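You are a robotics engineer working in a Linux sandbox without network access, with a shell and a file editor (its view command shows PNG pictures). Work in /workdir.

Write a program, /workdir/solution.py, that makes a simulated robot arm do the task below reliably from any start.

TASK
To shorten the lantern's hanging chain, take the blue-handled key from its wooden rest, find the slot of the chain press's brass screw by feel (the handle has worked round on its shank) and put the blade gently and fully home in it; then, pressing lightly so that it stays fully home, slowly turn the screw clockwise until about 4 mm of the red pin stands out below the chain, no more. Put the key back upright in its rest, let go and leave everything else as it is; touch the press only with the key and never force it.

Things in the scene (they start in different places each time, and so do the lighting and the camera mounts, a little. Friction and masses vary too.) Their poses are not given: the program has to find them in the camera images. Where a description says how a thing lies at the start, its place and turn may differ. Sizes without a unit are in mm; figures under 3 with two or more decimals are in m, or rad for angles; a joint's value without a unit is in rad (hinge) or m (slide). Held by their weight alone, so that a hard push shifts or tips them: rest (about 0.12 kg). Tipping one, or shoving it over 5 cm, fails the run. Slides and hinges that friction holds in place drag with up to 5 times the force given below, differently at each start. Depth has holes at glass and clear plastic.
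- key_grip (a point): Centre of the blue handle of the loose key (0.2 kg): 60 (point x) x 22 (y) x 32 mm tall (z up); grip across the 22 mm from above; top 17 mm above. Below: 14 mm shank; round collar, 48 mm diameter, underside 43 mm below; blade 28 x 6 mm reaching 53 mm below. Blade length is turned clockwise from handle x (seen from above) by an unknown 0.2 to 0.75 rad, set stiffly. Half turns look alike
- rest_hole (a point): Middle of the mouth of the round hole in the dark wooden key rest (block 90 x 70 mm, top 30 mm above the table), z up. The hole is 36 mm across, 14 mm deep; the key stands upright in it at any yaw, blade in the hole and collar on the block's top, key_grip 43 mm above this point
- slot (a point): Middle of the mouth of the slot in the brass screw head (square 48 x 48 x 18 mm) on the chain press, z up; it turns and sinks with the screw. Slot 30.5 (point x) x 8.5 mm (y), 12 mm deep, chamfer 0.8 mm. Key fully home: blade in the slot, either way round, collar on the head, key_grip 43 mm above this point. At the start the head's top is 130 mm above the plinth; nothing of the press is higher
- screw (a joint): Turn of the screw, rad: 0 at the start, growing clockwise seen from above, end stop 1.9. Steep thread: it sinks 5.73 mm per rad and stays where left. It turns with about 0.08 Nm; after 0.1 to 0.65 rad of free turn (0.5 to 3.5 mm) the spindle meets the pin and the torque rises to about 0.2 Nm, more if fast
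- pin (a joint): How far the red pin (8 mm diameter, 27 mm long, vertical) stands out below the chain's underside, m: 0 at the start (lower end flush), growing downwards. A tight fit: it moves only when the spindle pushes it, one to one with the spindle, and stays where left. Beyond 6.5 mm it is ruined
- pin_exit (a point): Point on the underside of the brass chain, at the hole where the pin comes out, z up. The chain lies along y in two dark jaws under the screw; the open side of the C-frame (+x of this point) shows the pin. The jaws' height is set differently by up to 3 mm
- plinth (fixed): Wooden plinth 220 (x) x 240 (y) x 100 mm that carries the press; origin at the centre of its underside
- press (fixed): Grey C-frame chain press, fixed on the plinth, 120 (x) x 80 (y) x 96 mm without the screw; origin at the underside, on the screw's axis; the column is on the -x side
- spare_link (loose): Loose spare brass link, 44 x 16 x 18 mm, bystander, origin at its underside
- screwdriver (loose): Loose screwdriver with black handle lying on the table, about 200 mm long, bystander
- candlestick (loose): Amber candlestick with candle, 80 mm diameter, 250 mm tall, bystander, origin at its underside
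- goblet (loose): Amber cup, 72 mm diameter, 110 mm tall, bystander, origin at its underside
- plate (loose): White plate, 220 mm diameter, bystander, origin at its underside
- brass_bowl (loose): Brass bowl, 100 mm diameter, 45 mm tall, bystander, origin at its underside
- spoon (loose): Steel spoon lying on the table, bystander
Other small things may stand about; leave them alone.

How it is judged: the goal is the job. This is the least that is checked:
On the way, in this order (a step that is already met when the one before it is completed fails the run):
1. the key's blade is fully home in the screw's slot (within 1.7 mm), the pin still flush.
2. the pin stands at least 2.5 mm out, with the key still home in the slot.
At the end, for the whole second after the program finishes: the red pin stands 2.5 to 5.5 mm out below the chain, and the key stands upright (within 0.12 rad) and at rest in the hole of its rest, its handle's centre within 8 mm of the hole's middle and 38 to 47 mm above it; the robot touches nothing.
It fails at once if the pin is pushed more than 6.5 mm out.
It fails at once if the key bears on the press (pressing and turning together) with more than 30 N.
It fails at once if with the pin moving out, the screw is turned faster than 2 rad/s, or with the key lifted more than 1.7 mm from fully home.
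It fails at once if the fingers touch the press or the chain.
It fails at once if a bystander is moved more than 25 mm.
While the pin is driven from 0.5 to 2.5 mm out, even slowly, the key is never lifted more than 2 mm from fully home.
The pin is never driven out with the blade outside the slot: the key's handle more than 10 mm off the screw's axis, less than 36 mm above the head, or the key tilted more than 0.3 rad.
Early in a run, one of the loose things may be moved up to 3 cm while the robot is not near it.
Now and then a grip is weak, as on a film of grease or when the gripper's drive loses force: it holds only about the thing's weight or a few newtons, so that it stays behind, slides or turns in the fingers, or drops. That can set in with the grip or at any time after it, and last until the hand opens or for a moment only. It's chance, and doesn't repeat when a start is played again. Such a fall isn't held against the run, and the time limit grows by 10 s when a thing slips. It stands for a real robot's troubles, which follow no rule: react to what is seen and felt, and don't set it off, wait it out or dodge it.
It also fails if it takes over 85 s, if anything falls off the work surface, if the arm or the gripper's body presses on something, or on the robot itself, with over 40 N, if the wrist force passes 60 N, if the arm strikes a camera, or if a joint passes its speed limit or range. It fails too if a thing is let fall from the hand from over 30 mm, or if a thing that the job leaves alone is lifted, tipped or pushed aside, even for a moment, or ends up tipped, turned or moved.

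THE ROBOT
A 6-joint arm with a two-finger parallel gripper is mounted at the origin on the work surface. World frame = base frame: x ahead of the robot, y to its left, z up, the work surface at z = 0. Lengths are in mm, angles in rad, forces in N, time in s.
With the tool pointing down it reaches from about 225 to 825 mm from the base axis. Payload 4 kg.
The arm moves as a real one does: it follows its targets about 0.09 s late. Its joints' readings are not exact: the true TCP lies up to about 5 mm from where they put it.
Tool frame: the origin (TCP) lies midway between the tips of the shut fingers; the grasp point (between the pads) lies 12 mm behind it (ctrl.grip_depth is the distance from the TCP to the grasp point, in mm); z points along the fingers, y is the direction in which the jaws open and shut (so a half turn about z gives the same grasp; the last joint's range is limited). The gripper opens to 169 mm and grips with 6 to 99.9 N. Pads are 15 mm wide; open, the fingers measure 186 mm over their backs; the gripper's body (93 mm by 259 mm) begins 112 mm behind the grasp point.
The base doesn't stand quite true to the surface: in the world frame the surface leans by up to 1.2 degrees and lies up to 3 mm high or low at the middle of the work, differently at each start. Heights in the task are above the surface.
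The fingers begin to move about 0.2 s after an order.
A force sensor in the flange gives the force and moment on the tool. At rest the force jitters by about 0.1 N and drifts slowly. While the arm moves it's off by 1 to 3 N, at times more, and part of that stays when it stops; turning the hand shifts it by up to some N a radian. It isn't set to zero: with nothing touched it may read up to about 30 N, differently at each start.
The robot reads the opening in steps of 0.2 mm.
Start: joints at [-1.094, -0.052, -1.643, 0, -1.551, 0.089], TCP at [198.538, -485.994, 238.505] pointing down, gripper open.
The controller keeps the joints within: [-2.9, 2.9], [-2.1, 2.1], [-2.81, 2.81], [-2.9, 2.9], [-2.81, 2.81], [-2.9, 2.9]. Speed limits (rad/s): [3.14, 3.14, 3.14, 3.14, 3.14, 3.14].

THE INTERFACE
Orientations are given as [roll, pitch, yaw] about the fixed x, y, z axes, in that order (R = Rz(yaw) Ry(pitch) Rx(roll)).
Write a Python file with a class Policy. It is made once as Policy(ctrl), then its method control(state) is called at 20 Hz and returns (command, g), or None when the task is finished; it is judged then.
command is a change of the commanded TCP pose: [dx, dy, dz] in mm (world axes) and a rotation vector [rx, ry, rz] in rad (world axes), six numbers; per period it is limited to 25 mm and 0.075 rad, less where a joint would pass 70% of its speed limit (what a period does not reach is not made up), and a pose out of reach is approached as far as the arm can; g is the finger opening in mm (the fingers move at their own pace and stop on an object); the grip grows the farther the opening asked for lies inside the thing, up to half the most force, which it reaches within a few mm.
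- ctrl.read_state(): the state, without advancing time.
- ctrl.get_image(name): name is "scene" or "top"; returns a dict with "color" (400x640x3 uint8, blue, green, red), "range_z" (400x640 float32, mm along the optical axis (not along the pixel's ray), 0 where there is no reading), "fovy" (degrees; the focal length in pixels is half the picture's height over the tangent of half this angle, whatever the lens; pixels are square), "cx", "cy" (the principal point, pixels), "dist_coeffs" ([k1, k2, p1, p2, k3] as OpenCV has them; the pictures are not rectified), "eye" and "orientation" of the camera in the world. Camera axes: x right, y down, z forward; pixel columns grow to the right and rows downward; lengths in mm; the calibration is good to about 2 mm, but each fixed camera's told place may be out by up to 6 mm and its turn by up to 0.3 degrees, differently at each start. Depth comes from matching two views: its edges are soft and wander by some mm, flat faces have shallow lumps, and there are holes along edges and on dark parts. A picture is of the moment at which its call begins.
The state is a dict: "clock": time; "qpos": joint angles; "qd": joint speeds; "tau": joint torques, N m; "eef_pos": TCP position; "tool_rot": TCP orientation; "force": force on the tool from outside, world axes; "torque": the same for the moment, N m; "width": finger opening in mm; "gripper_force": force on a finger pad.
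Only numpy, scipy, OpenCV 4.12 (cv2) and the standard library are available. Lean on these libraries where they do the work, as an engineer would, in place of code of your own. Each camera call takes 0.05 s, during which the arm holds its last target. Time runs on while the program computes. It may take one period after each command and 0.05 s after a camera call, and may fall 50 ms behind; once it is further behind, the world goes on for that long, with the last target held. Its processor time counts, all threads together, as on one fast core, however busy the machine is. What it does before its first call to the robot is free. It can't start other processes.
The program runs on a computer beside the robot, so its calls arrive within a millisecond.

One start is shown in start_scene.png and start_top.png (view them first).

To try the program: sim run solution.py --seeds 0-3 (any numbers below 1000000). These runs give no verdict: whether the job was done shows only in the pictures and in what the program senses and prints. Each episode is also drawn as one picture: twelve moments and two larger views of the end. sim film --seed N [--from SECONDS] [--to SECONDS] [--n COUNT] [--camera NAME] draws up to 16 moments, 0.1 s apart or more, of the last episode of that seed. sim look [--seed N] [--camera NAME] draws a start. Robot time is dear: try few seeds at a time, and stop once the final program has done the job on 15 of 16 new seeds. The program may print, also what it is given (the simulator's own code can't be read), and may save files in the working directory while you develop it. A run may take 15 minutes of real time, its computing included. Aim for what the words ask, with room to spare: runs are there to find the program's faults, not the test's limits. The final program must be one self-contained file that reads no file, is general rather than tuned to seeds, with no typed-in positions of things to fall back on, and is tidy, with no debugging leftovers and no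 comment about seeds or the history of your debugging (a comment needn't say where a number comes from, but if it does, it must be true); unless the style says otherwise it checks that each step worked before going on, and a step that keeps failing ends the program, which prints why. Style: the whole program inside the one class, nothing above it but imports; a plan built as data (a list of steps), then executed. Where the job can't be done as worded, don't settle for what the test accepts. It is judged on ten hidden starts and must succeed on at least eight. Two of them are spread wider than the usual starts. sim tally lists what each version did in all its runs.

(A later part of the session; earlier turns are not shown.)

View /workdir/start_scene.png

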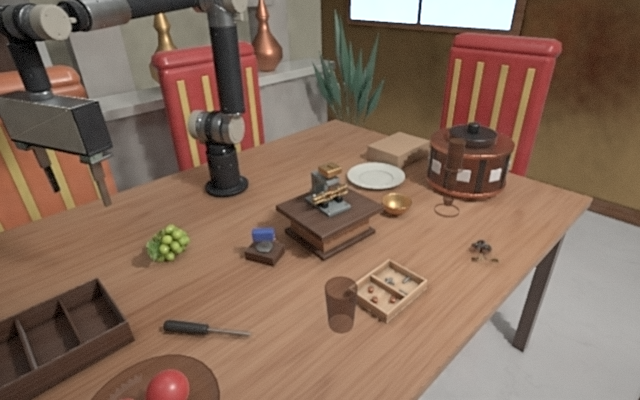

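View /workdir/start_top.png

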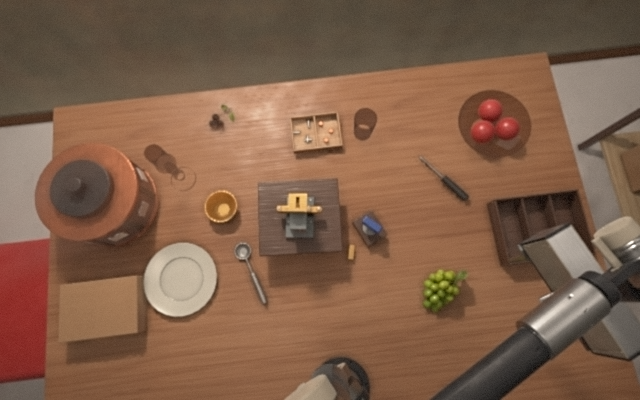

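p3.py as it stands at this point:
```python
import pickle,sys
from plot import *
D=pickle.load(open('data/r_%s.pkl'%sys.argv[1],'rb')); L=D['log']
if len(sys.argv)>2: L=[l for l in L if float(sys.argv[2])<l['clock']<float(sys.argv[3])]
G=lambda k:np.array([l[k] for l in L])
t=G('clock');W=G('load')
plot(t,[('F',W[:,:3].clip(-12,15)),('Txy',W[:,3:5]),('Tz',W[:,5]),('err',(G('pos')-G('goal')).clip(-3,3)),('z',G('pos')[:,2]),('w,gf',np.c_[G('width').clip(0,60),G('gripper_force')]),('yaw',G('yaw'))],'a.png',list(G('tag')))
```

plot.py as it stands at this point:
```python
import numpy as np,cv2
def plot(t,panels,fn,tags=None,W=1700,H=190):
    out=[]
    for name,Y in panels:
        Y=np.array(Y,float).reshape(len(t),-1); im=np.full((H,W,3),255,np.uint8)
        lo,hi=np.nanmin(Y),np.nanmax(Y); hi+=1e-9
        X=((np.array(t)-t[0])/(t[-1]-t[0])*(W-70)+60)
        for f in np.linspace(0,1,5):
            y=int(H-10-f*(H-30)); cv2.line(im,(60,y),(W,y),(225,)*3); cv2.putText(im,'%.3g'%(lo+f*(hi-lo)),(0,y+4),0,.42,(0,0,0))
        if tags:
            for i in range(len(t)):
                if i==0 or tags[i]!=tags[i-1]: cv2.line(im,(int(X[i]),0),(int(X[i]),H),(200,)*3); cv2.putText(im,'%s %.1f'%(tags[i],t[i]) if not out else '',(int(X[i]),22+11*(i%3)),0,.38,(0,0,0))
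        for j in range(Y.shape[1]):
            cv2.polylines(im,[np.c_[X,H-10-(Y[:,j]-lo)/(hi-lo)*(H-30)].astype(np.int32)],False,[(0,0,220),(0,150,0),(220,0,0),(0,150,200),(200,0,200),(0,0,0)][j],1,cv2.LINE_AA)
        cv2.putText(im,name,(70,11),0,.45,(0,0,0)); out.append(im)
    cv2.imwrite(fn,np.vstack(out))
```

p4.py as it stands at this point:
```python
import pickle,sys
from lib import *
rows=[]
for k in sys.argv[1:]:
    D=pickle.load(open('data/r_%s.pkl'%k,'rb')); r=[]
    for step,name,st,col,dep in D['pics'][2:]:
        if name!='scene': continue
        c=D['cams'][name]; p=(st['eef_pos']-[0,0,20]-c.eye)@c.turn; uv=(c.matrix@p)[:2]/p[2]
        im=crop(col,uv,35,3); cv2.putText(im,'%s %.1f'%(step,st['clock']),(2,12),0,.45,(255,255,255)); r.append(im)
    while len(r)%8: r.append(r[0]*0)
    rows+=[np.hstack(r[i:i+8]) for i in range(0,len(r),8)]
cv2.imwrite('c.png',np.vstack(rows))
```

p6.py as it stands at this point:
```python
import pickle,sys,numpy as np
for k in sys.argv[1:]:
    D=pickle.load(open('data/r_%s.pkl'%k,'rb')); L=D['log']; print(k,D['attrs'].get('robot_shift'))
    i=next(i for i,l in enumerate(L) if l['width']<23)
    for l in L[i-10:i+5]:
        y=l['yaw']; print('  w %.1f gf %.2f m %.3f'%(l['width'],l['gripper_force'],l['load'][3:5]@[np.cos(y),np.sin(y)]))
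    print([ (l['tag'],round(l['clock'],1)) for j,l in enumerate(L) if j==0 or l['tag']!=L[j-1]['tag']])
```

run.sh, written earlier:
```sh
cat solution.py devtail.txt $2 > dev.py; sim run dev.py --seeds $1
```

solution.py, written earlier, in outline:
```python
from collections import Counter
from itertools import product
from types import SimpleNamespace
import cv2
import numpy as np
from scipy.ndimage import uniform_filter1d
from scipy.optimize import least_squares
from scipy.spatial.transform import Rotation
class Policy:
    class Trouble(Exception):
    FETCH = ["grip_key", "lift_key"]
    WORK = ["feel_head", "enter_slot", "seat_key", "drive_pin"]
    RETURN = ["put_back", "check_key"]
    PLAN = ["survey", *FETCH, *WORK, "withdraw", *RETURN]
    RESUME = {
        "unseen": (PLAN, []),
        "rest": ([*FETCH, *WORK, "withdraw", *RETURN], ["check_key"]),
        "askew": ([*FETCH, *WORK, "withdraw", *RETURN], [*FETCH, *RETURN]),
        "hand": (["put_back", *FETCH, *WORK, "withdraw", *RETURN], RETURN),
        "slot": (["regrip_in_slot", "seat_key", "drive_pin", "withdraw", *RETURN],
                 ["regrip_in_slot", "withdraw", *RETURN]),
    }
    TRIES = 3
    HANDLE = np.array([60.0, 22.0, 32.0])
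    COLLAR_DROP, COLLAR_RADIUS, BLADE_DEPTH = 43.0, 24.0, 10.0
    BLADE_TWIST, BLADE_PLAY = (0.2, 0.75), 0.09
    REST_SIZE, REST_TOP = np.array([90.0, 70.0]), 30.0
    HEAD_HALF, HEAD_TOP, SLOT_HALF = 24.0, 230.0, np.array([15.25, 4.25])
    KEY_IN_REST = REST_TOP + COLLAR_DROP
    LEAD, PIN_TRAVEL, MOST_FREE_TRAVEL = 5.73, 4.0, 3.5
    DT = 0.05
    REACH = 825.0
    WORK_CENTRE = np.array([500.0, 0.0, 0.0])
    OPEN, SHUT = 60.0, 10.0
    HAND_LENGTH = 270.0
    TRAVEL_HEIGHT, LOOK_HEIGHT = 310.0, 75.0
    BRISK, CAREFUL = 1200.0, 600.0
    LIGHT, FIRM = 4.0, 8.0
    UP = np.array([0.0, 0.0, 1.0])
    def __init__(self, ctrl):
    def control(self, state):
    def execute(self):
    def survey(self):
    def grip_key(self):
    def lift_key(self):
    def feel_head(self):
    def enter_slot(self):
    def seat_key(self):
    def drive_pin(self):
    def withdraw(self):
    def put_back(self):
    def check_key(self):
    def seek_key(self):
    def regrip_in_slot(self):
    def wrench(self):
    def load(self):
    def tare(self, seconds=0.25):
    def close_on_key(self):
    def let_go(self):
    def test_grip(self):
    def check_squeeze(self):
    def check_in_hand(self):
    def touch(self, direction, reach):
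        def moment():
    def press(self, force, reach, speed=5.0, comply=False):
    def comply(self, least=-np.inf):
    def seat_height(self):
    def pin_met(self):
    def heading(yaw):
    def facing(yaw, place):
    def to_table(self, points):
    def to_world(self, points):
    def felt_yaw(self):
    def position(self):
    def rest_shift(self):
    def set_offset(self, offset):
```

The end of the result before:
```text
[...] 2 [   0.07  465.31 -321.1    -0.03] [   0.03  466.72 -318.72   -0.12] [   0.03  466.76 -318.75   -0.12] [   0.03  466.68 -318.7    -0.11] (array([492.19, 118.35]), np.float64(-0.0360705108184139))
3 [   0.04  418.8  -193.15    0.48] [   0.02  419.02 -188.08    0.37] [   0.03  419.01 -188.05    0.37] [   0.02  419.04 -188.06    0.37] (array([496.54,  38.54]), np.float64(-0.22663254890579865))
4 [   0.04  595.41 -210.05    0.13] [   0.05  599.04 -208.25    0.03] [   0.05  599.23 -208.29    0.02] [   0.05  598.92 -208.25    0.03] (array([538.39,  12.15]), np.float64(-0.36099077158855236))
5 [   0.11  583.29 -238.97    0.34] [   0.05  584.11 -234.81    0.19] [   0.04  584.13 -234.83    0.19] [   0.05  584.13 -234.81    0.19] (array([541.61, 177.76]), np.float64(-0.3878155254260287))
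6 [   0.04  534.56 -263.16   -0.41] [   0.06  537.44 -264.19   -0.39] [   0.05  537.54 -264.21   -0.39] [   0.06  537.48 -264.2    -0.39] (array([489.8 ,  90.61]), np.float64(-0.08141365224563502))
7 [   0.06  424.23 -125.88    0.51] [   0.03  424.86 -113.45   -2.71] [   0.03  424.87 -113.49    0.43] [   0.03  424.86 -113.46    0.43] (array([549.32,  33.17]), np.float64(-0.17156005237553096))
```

```bash
cd /workdir; sh run.sh 5-12
```

```text
seed 5: ran (46.5 s, 0.15 s of it while the program computed)
  peaks (forces smoothed over 0.04 s; joint_speed as a share of its limit): {'wrist_N': 8.62, 'joint_speed': 0.61}
  printed:
    By the turn since the spindle met it, the pin stands 4.0 mm out
    Done after 45.0 s
    id 25041 shift [-0.65 -1.49] off 0.48 twist 0.59 top-exp 0.34 depth 10.0
    0.1 handle 0.11 [ 582.96 -239.28    0.34] | 0.1 handle 0.05 [ 584.2 -234.6    0.2] | 3.4 handle 0.04 [ 583.61 -236.95    0.2 ] | 6.8 nudge 3.15 | 8.3 sag -0.48 | 12.5 sag -3.51 | 20.9 sag -1.81 | 30.1 high -0.07 | 35.4 met 0.43 [0.07 0.21] | 36.6 sag -2.99 | 36.6 restseen 1088.35 [4. 0.] | 39.6 sag -1.14 | 43.6 rest -0.07 -1.14 | 45.0 handle 0.04 [ 584.2  -237.37    0.19] | 45.0 end [ 0.61 -0.43]
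seed 6: ran (44.24 s, 0.24 s of it while the program computed)
  peaks (forces smoothed over 0.04 s; joint_speed as a share of its limit): {'wrist_N': 8.88, 'joint_speed': 0.43}
  printed:
    By the turn since the spindle met it, the pin stands 3.9 mm out
    Done after 42.7 s
    id 29508 shift [ 0.13 -2.61] off -3.42 twist 0.37 top-exp 0.25 depth 10.0
    0.1 handle 0.04 [ 534.97 -263.27   -0.41] | 0.1 handle 0.05 [ 537.24 -264.14   -0.39] | 3.2 handle 0.07 [ 535.44 -263.45   -0.39] | 6.3 nudge 0.0 | 7.8 sag 0.61 | 11.5 sag -1.69 | 20.2 sag -1.78 | 28.0 high -0.04 | 33.3 met 0.45 [0.08 0.2 ] | 34.5 sag -3.48 | 34.5 restseen 1180.6 [ 2. -2.] | 37.3 sag 0.46 | 41.3 rest -0.04 0.46 | 42.7 handle 0.07 [ 536.01 -263.73   -0.39] | 42.7 end [-0.1  -0.02]
seed 7: ran (52.87 s, 0.22 s of it while the program computed)
  peaks (forces smoothed over 0.04 s; joint_speed as a share of its limit): {'wrist_N': 7.88, 'joint_speed': 0.53}
  printed:
    By the turn since the spindle met it, the pin stands 3.9 mm out
    Done after 51.3 s
    id 22537 shift [ 1.3  -6.68] off -1.35 twist 0.63 top-exp -0.18 depth 10.0
    0.1 handle 0.06 [ 424.44 -125.74    0.5 ] | 0.1 handle 0.03 [ 424.88 -113.5     0.43] | 3.5 handle 0.02 [ 425.16 -119.81   -2.72] | 6.8 nudge -4.16 | 8.3 sag -0.41 | 12.5 sag -0.09 | 20.7 sag -3.98 | 30.3 high -0.06 | 36.3 met 0.6 [0.08 0.22] | 37.5 sag -0.26 | 37.5 restseen 853.49 [-2.  2.] | 40.4 sag -0.97 | 43.3 rest 9.27 -0.97 | 43.3 sag -0.09 | 43.5 sag -0.12 | 45.6 rest 9.78 -0.12 | 45.6 sag -0.42 | 45.8 sag -0.35 | 49.9 rest -0.01 -0.35 | 51.3 handle 0.03 [ 421.41 -123.52    0.4 ] | 51.3 end [-3.25 -3.9 ]
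seed 8: ran (43.75 s, 0.15 s of it while the program computed)
  peaks (forces smoothed over 0.04 s; joint_speed as a share of its limit): {'wrist_N': 9.31, 'joint_speed': 0.54}
  printed:
    By the turn since the spindle met it, the pin stands 3.9 mm out
    Done after 42.3 s
    id 27842 shift [-3.09  2.49] off -3.56 twist 0.23 top-exp 0.58 depth 10.0
    0.1 handle 0.05 [ 552.19 -281.9     0.12] | 0.1 handle 0.04 [ 554.64 -275.42    0.07] | 3.2 handle 0.04 [ 552.87 -279.28    0.03] | 6.5 nudge 4.16 | 8.2 sag -4.25 | 11.9 sag -1.66 | 20.9 sag -3.01 | 27.6 high -0.02 | 33.1 met 0.47 [0.08 0.2 ] | 34.3 sag -2.2 | 34.3 restseen 943.03 [4. 0.] | 37.0 sag -3.63 | 40.9 rest -0.02 -3.63 | 42.3 handle 0.04 [ 553.15 -278.71    0.02] | 42.3 end [-0.26 -0.05]
seed 9: ran (46.41 s, 0.16 s of it while the program computed)
  peaks (forces smoothed over 0.04 s; joint_speed as a share of its limit): {'wrist_N': 9.01, 'joint_speed': 0.6}
  printed:
    By the turn since the spindle met it, the pin stands 4.0 mm out
    Done after 44.9 s
    id 26680 shift [-1.97 -6.5 ] off -5.91 twist 0.62 top-exp -0.58 depth 10.0
    0.1 handle 0.05 [ 532.25 -169.51    0.95] | 0.1 handle 0.03 [ 516.47 -168.57    0.97] | 3.9 handle 0.03 [ 524.65 -169.15    0.97] | 7.2 nudge 0.0 | 8.8 sag -0.72 | 12.8 sag -7.1 | 21.4 sag -2.43 | 30.0 high -0.03 | 35.6 met 0.51 [0.07 0.2 ] | 36.8 sag -4.37 | 36.8 restseen 1055.72 [2. 0.] | 39.4 sag -0.59 | 43.5 rest -0.05 -0.59 | 44.9 handle 0.03 [ 524.99 -169.17    0.97] | 44.9 end [ 0.63 -0.13]
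seed 10: ran (47.49 s, 0.19 s of it while the program computed)
  peaks (forces smoothed over 0.04 s; joint_speed as a share of its limit): {'wrist_N': 8.44, 'joint_speed': 0.5}
  printed:
    By the turn since the spindle met it, the pin stands 3.9 mm out
    Done after 46.0 s
    id 29358 shift [-1.28 -8.31] off -7.37 twist 0.38 top-exp -0.72 depth 10.0
    0.1 handle 0.09 [ 633.75 -146.63    0.98] | 0.1 handle 0.08 [ 631.79 -133.25    1.14] | 4.0 handle 0.08 [ 633.13 -139.96    1.12] | 7.1 nudge -3.15 | 9.0 sag 2.02 | 13.3 sag -5.64 | 22.4 sag -1.14 | 31.1 high -0.0 | 36.1 met 0.37 [0.04 0.19] | 37.3 sag -4.11 | 37.3 restseen 776.75 [ 2. -4.] | 40.3 sag 1.57 | 44.6 rest -0.06 1.57 | 46.0 handle 0.09 [ 634.74 -141.02    1.1 ] | 46.0 end [ 1.97 -1.08]
seed 11: ran (43.95 s, 0.2 s of it while the program computed)
  peaks (forces smoothed over 0.04 s; joint_speed as a share of its limit): {'wrist_N': 8.6, 'joint_speed': 0.43}
  printed:
    By the turn since the spindle met it, the pin stands 3.9 mm out
    Done after 42.4 s
    id 23596 shift [3.34 0.94] off 1.94 twist 0.54 top-exp 0.26 depth 10.0
    0.1 handle 0.04 [ 499.85 -375.62    0.02] | 0.1 handle 0.02 [ 503.48 -376.21   -0.05] | 2.8 handle 0.02 [ 501.46 -375.78   -0.04] | 6.2 nudge 3.15 | 7.8 sag -2.01 | 11.2 sag -0.64 | 19.3 sag -0.97 | 27.4 high -0.01 | 33.4 met 0.59 [0.07 0.21] | 34.6 sag -1.37 | 34.6 restseen 1106.42 [ 0. -4.] | 37.0 sag -4.51 | 41.0 rest -0.01 -4.51 | 42.4 handle 0.02 [ 502.1  -375.33   -0.02] | 42.4 end [0.43 0.58]
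seed 12: ran (58.43 s, 0.17 s of it while the program computed)
  peaks (forces smoothed over 0.04 s; joint_speed as a share of its limit): {'wrist_N': 8.65, 'joint_speed': 0.57}
  printed:
    34.0 s: drive_pin failed: the spindle was not felt to meet the pin
    37.4 s: drive_pin failed: the spindle was not felt to meet the pin
    40.5 s: seat_key failed: the key stops 0.9 mm short of home
    By the turn since the spindle met it, the pin stands 3.9 mm out
    Done after 56.9 s
    id 24074 shift [-3.67 -5.29] off -5.23 twist 0.7 top-exp 0.07 depth 10.0
    0.1 handle 0.03 [ 494.16 -334.84    0.11] | 0.1 handle 0.02 [ 496.12 -329.36    0.08] | 3.0 handle 0.02 [ 495.78 -332.38    0.09] | 6.6 nudge 3.15 | 8.1 sag -0.43 | 12.4 sag -0.07 | 20.9 sag -1.26 | 30.4 high -0.08 | 34.0 sag -0.41 | 37.0 high 0.39 | 37.4 sag 0.14 | 40.5 high 0.89 | 40.5 sag 0.56 | 43.4 high 0.7 | 46.8 met 0.74 [0.09 0.17] | 48.4 sag 1.94 | 48.4 restseen 1176.99 [2. 0.] | 51.7 sag 0.57 | 55.5 rest 1.23 0.57 | 56.9 handle 0.02 [ 497.36 -331.44    0.07] | 56.9 end [2.22 0.66]
seed 5 drawn, picture: /workdir/pics/film_25_5.png
seed 6 drawn, picture: /workdir/pics/film_25_6.png
seed 7 drawn, picture: /workdir/pics/film_25_7.png
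seed 8 drawn, picture: /workdir/pics/film_25_8.png
seed 9 drawn, picture: /workdir/pics/film_25_9.png
seed 10 drawn, picture: /workdir/pics/film_25_10.png
seed 11 drawn, picture: /workdir/pics/film_25_11.png
seed 12 drawn, picture: /workdir/pics/film_25_12.png
8 run
```

```bash
cd /workdir; python3 p3.py 24074 27 50; cp a.png b.png; cat > p8.py <<'E'
import pickle,sys
from plot import *
o=[]
for k in sys.argv[1:]:
    D=pickle.load(open('data/r_%s.pkl'%k,'rb')); T=np.array(D['torques']); L=[l for l in D['log'] if l['tag']=='drive_pin']
    plot(T[:,0],[(k+' T %.2f..%.2f'%(T[0,0],T[-1,0]),T[:,1])],'t.png',None,W=560,H=150); a=cv2.imread('t.png')
    G=lambda k:np.array([l[k] for l in L]); th=G('tool_rot')[0,2]-G('tool_rot')[:,2]; z=G('pos')[0,2]-G('pos')[:,2]
    plot(G('clock'),[('lag',th*5.73-z),('Fz,10Txy',np.c_[G('load')[:,2],10*G('load')[:,3:5]])],'t.png',None,W=560,H=120); o.append(np.vstack([a,cv2.imread('t.png')]))
while len(o)%3:o.append(o[0]*0)
cv2.imwrite('a.png',np.vstack([np.hstack(o[i:i+3]) for i in range(0,len(o),3)]))
E
python3 p8.py 25041 29508 22537 27842 26680 29358 23596 24074; python3 p4.py 22537 24074; python3 p6.py 22537 26680
```

View /workdir/b.png

View /workdir/a.png

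View /workdir/c.png

```text
22537 [ 1.30011288 -6.6788262 ]
  w 54.5 gf 0.00 m -0.003
  w 45.0 gf 0.00 m -0.004
  w 39.2 gf 0.00 m -0.005
  w 35.9 gf 0.00 m -0.029
  w 33.3 gf 0.00 m -0.011
  w 31.1 gf 0.00 m -0.019
  w 29.1 gf 0.13 m -0.048
  w 27.1 gf 0.18 m -0.085
  w 25.1 gf 0.17 m -0.063
  w 23.1 gf 0.21 m -0.102
  w 21.8 gf 49.90 m -0.047
  w 21.8 gf 49.89 m -0.037
  w 21.8 gf 49.89 m -0.068
  w 21.8 gf 49.89 m -0.057
  w 21.8 gf 49.89 m -0.047
[('survey', 0.0), ('grip_key', 0.8), ('lift_key', 7.5), ('feel_head', 8.3), ('enter_slot', 20.3), ('seat_key', 28.5), ('drive_pin', 30.3), ('withdraw', 36.5), ('put_back', 37.5), ('check_key', 51.1)]
26680 [-1.9656437  -6.49948174]
  w 54.5 gf 0.00 m -0.002
  w 45.0 gf 0.00 m -0.011
  w 39.2 gf 0.00 m -0.005
  w 35.9 gf 0.00 m 0.001
  w 33.3 gf 0.00 m -0.029
  w 31.1 gf 0.00 m -0.014
  w 29.1 gf 0.00 m 0.017
  w 27.1 gf 0.00 m -0.003
  w 25.1 gf 0.00 m -0.016
  w 23.1 gf 0.00 m -0.002
  w 21.8 gf 49.82 m 0.046
  w 21.8 gf 49.81 m 0.016
  w 21.8 gf 49.81 m 0.037
  w 21.8 gf 49.81 m 0.036
  w 21.8 gf 49.81 m 0.017
[('survey', 0.0), ('grip_key', 0.8), ('lift_key', 8.0), ('feel_head', 8.8), ('enter_slot', 21.0), ('seat_key', 28.1), ('drive_pin', 30.0), ('withdraw', 35.8), ('put_back', 36.8), ('check_key', 44.7)]
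```

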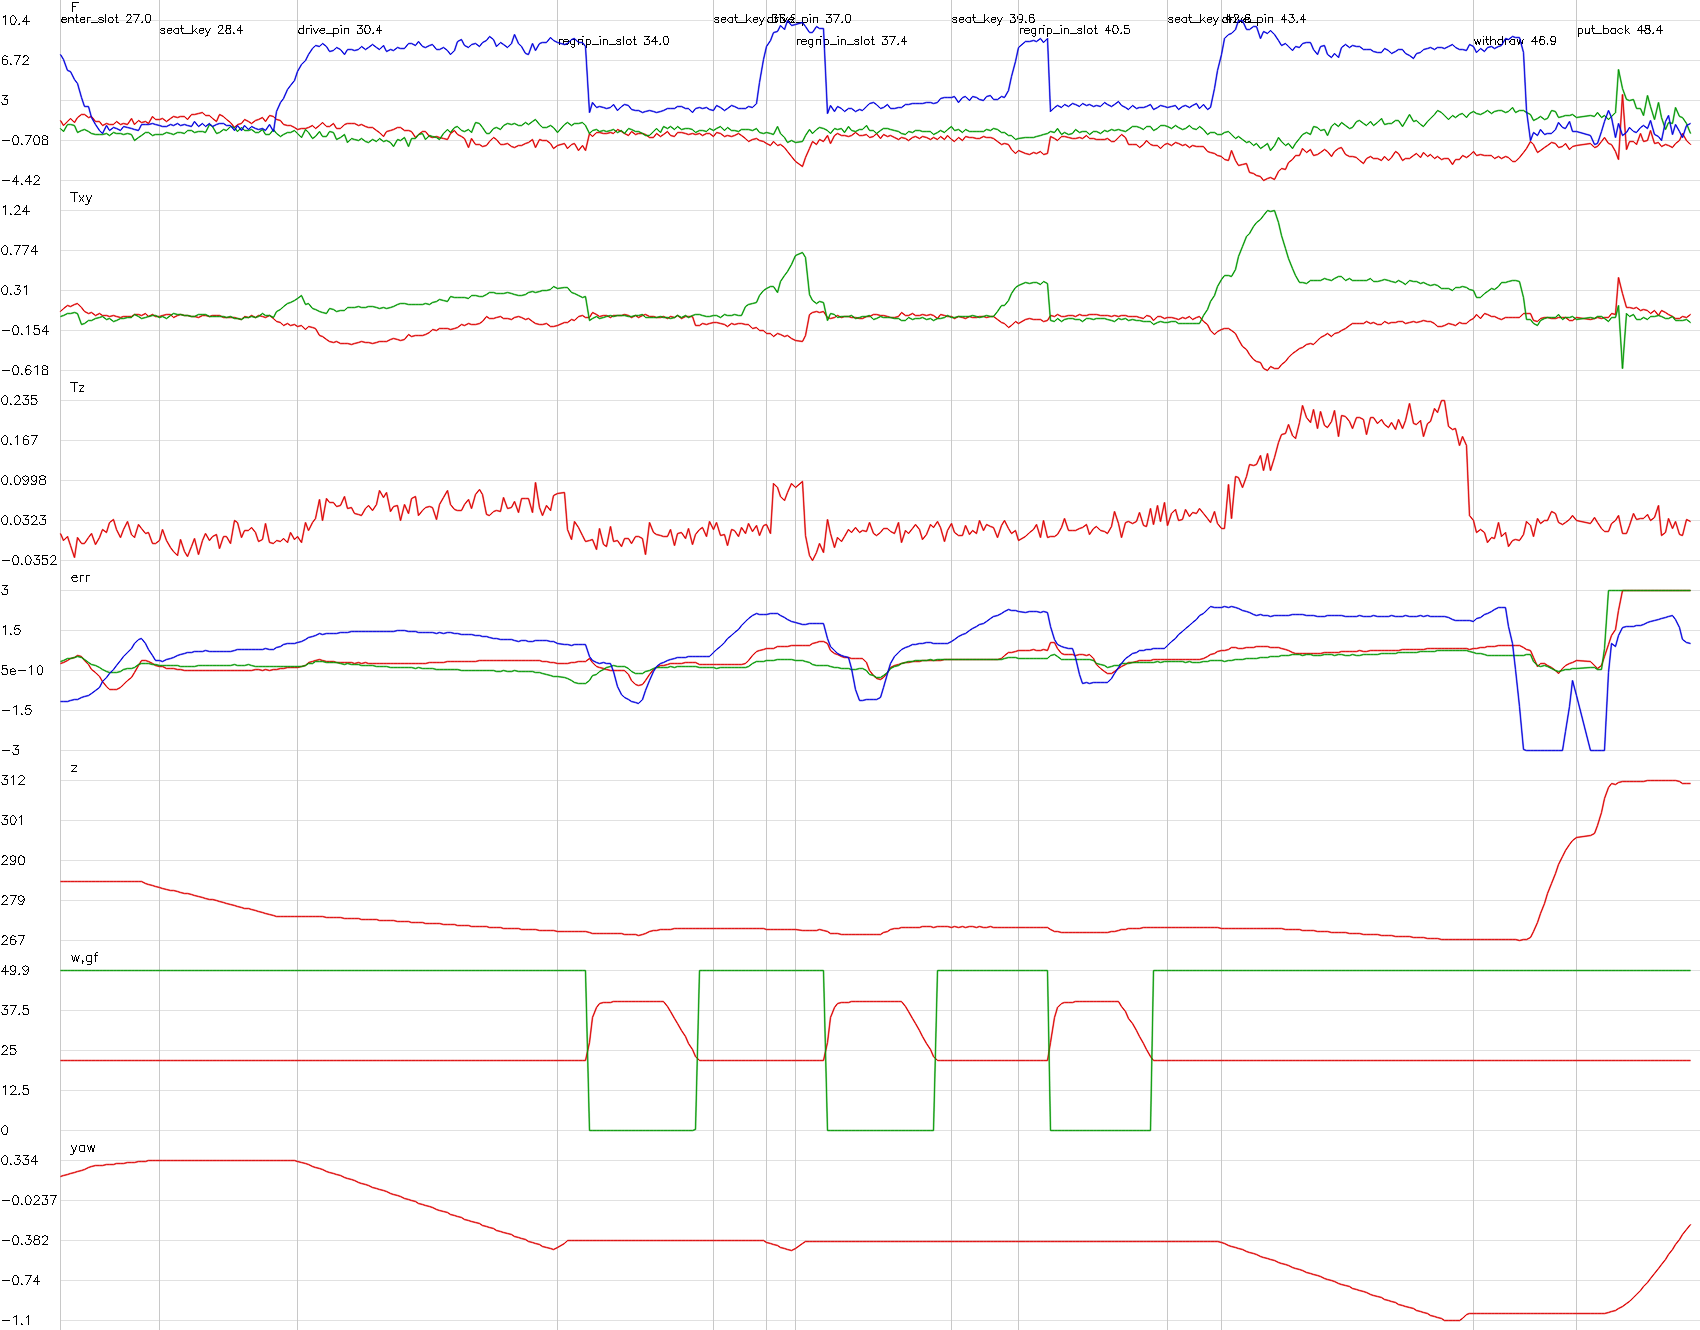

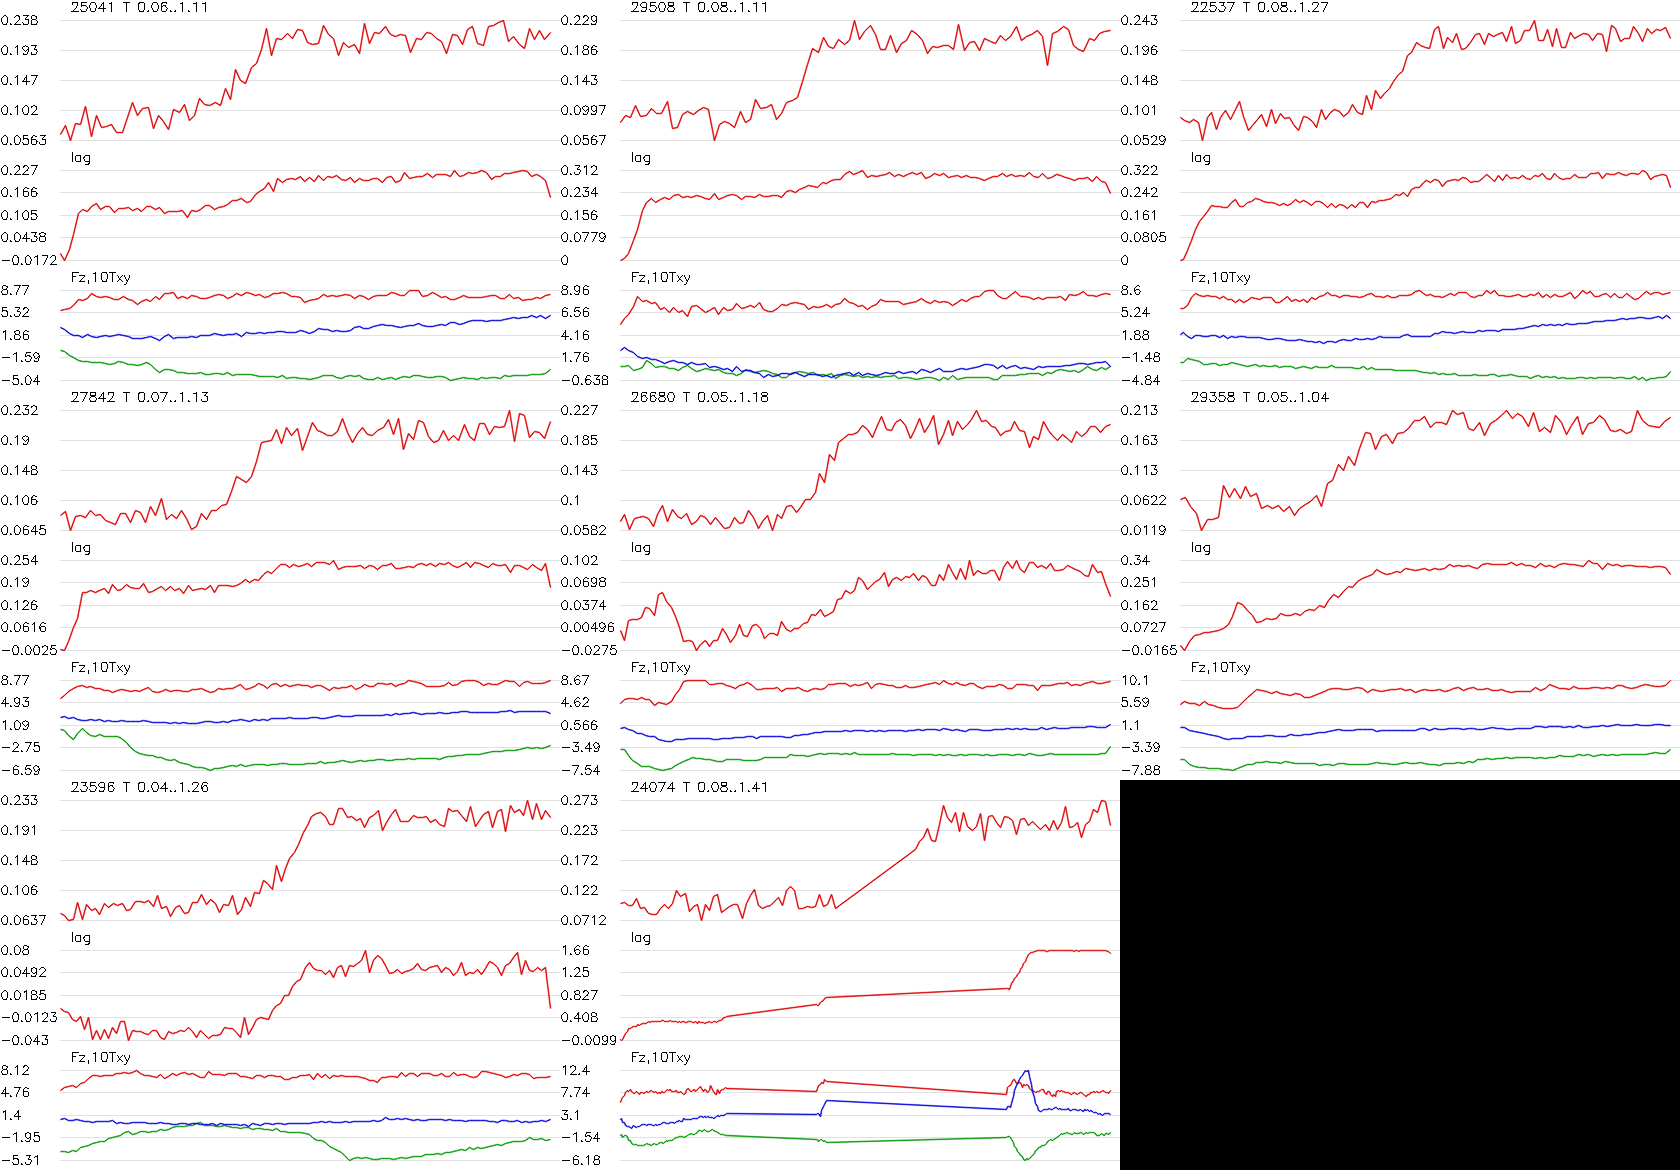

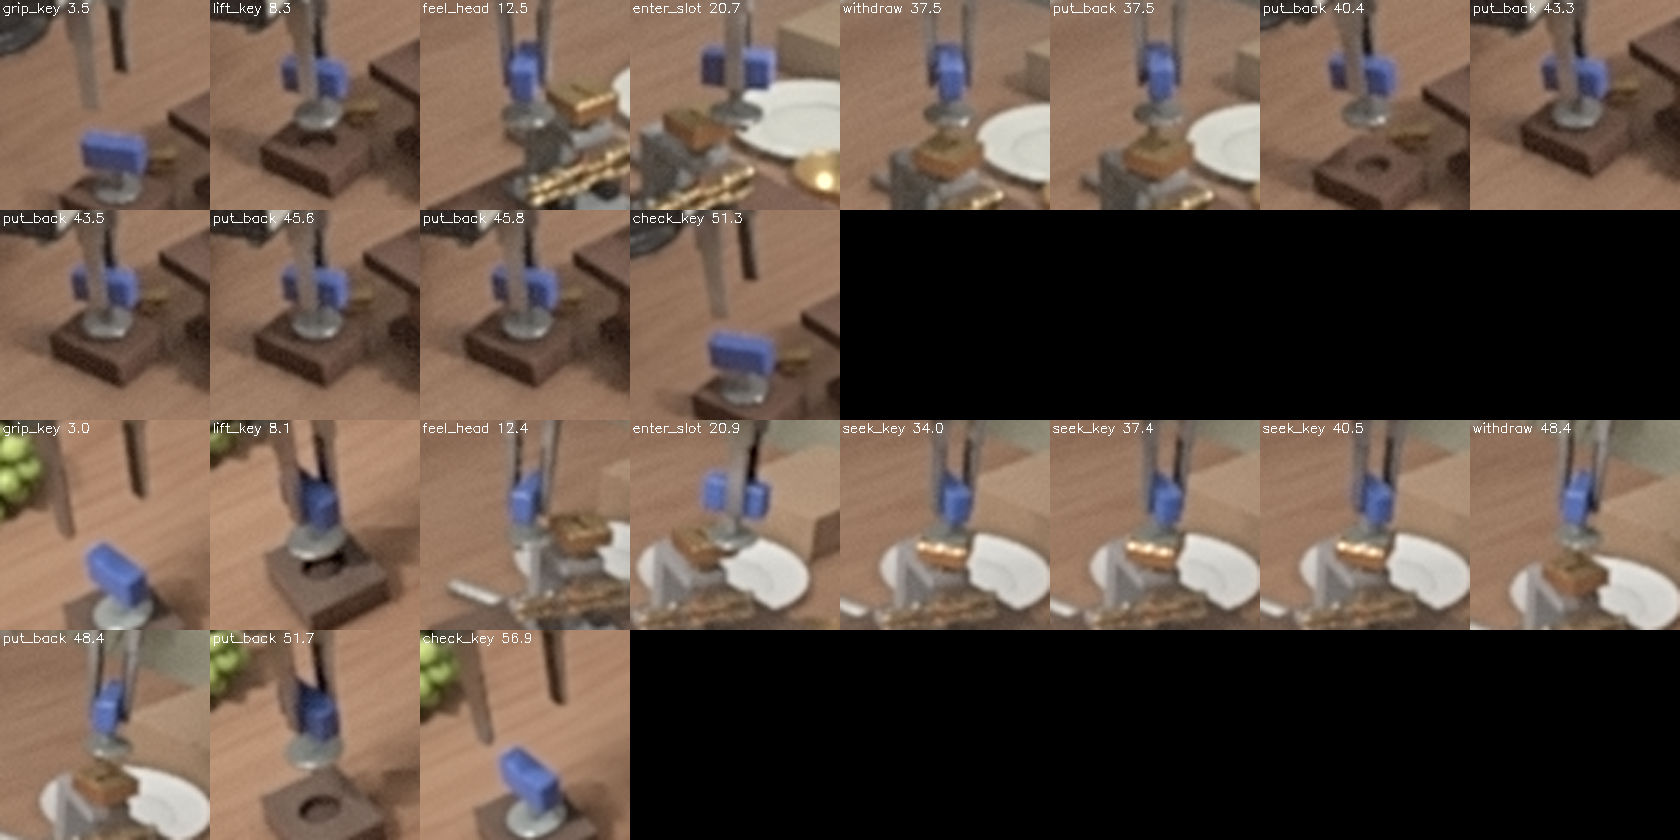

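```bash
cd /workdir; cat > v10.py <<'E'
import pickle,sys
from solution import *
o=[]
for k in sys.argv[1:]:
    D=pickle.load(open('data/r_%s.pkl'%k,'rb')); s=Policy.__new__(Policy); s.__dict__.update(D['attrs']); s.lean=D['lean']; s.origin=D['origin']
    col=[]
    P=D['pics']
    for step,name,st,c,dep in [P[0]]+[p for p in P if p[0]=='put_back'][:2]:
        g=np.arange(-62,62,.6); X,Y=np.meshgrid(g,g)
        uv=s.project(D['cams'][name],np.dstack([X+s.hole_seen[0],Y+s.hole_seen[1],0*X+30])).reshape(*X.shape,2).astype(np.float32)
        im=cv2.convertScaleAbs(cv2.remap(c,uv,None,cv2.INTER_CUBIC),alpha=1.7); n=len(g)//2
        for a in np.arange(0,6.28,.4): cv2.circle(im,(int(n+30*np.cos(a)+.5),int(n+30*np.sin(a)+.5)),1,(0,255,0))
        col.append(im)
    o.append(np.vstack(col))
cv2.imwrite('a.png',np.hstack(o))
E
python3 v10.py 25041 29508 22537 27842 26680 29358 23596 24074
```

View /workdir/a.png

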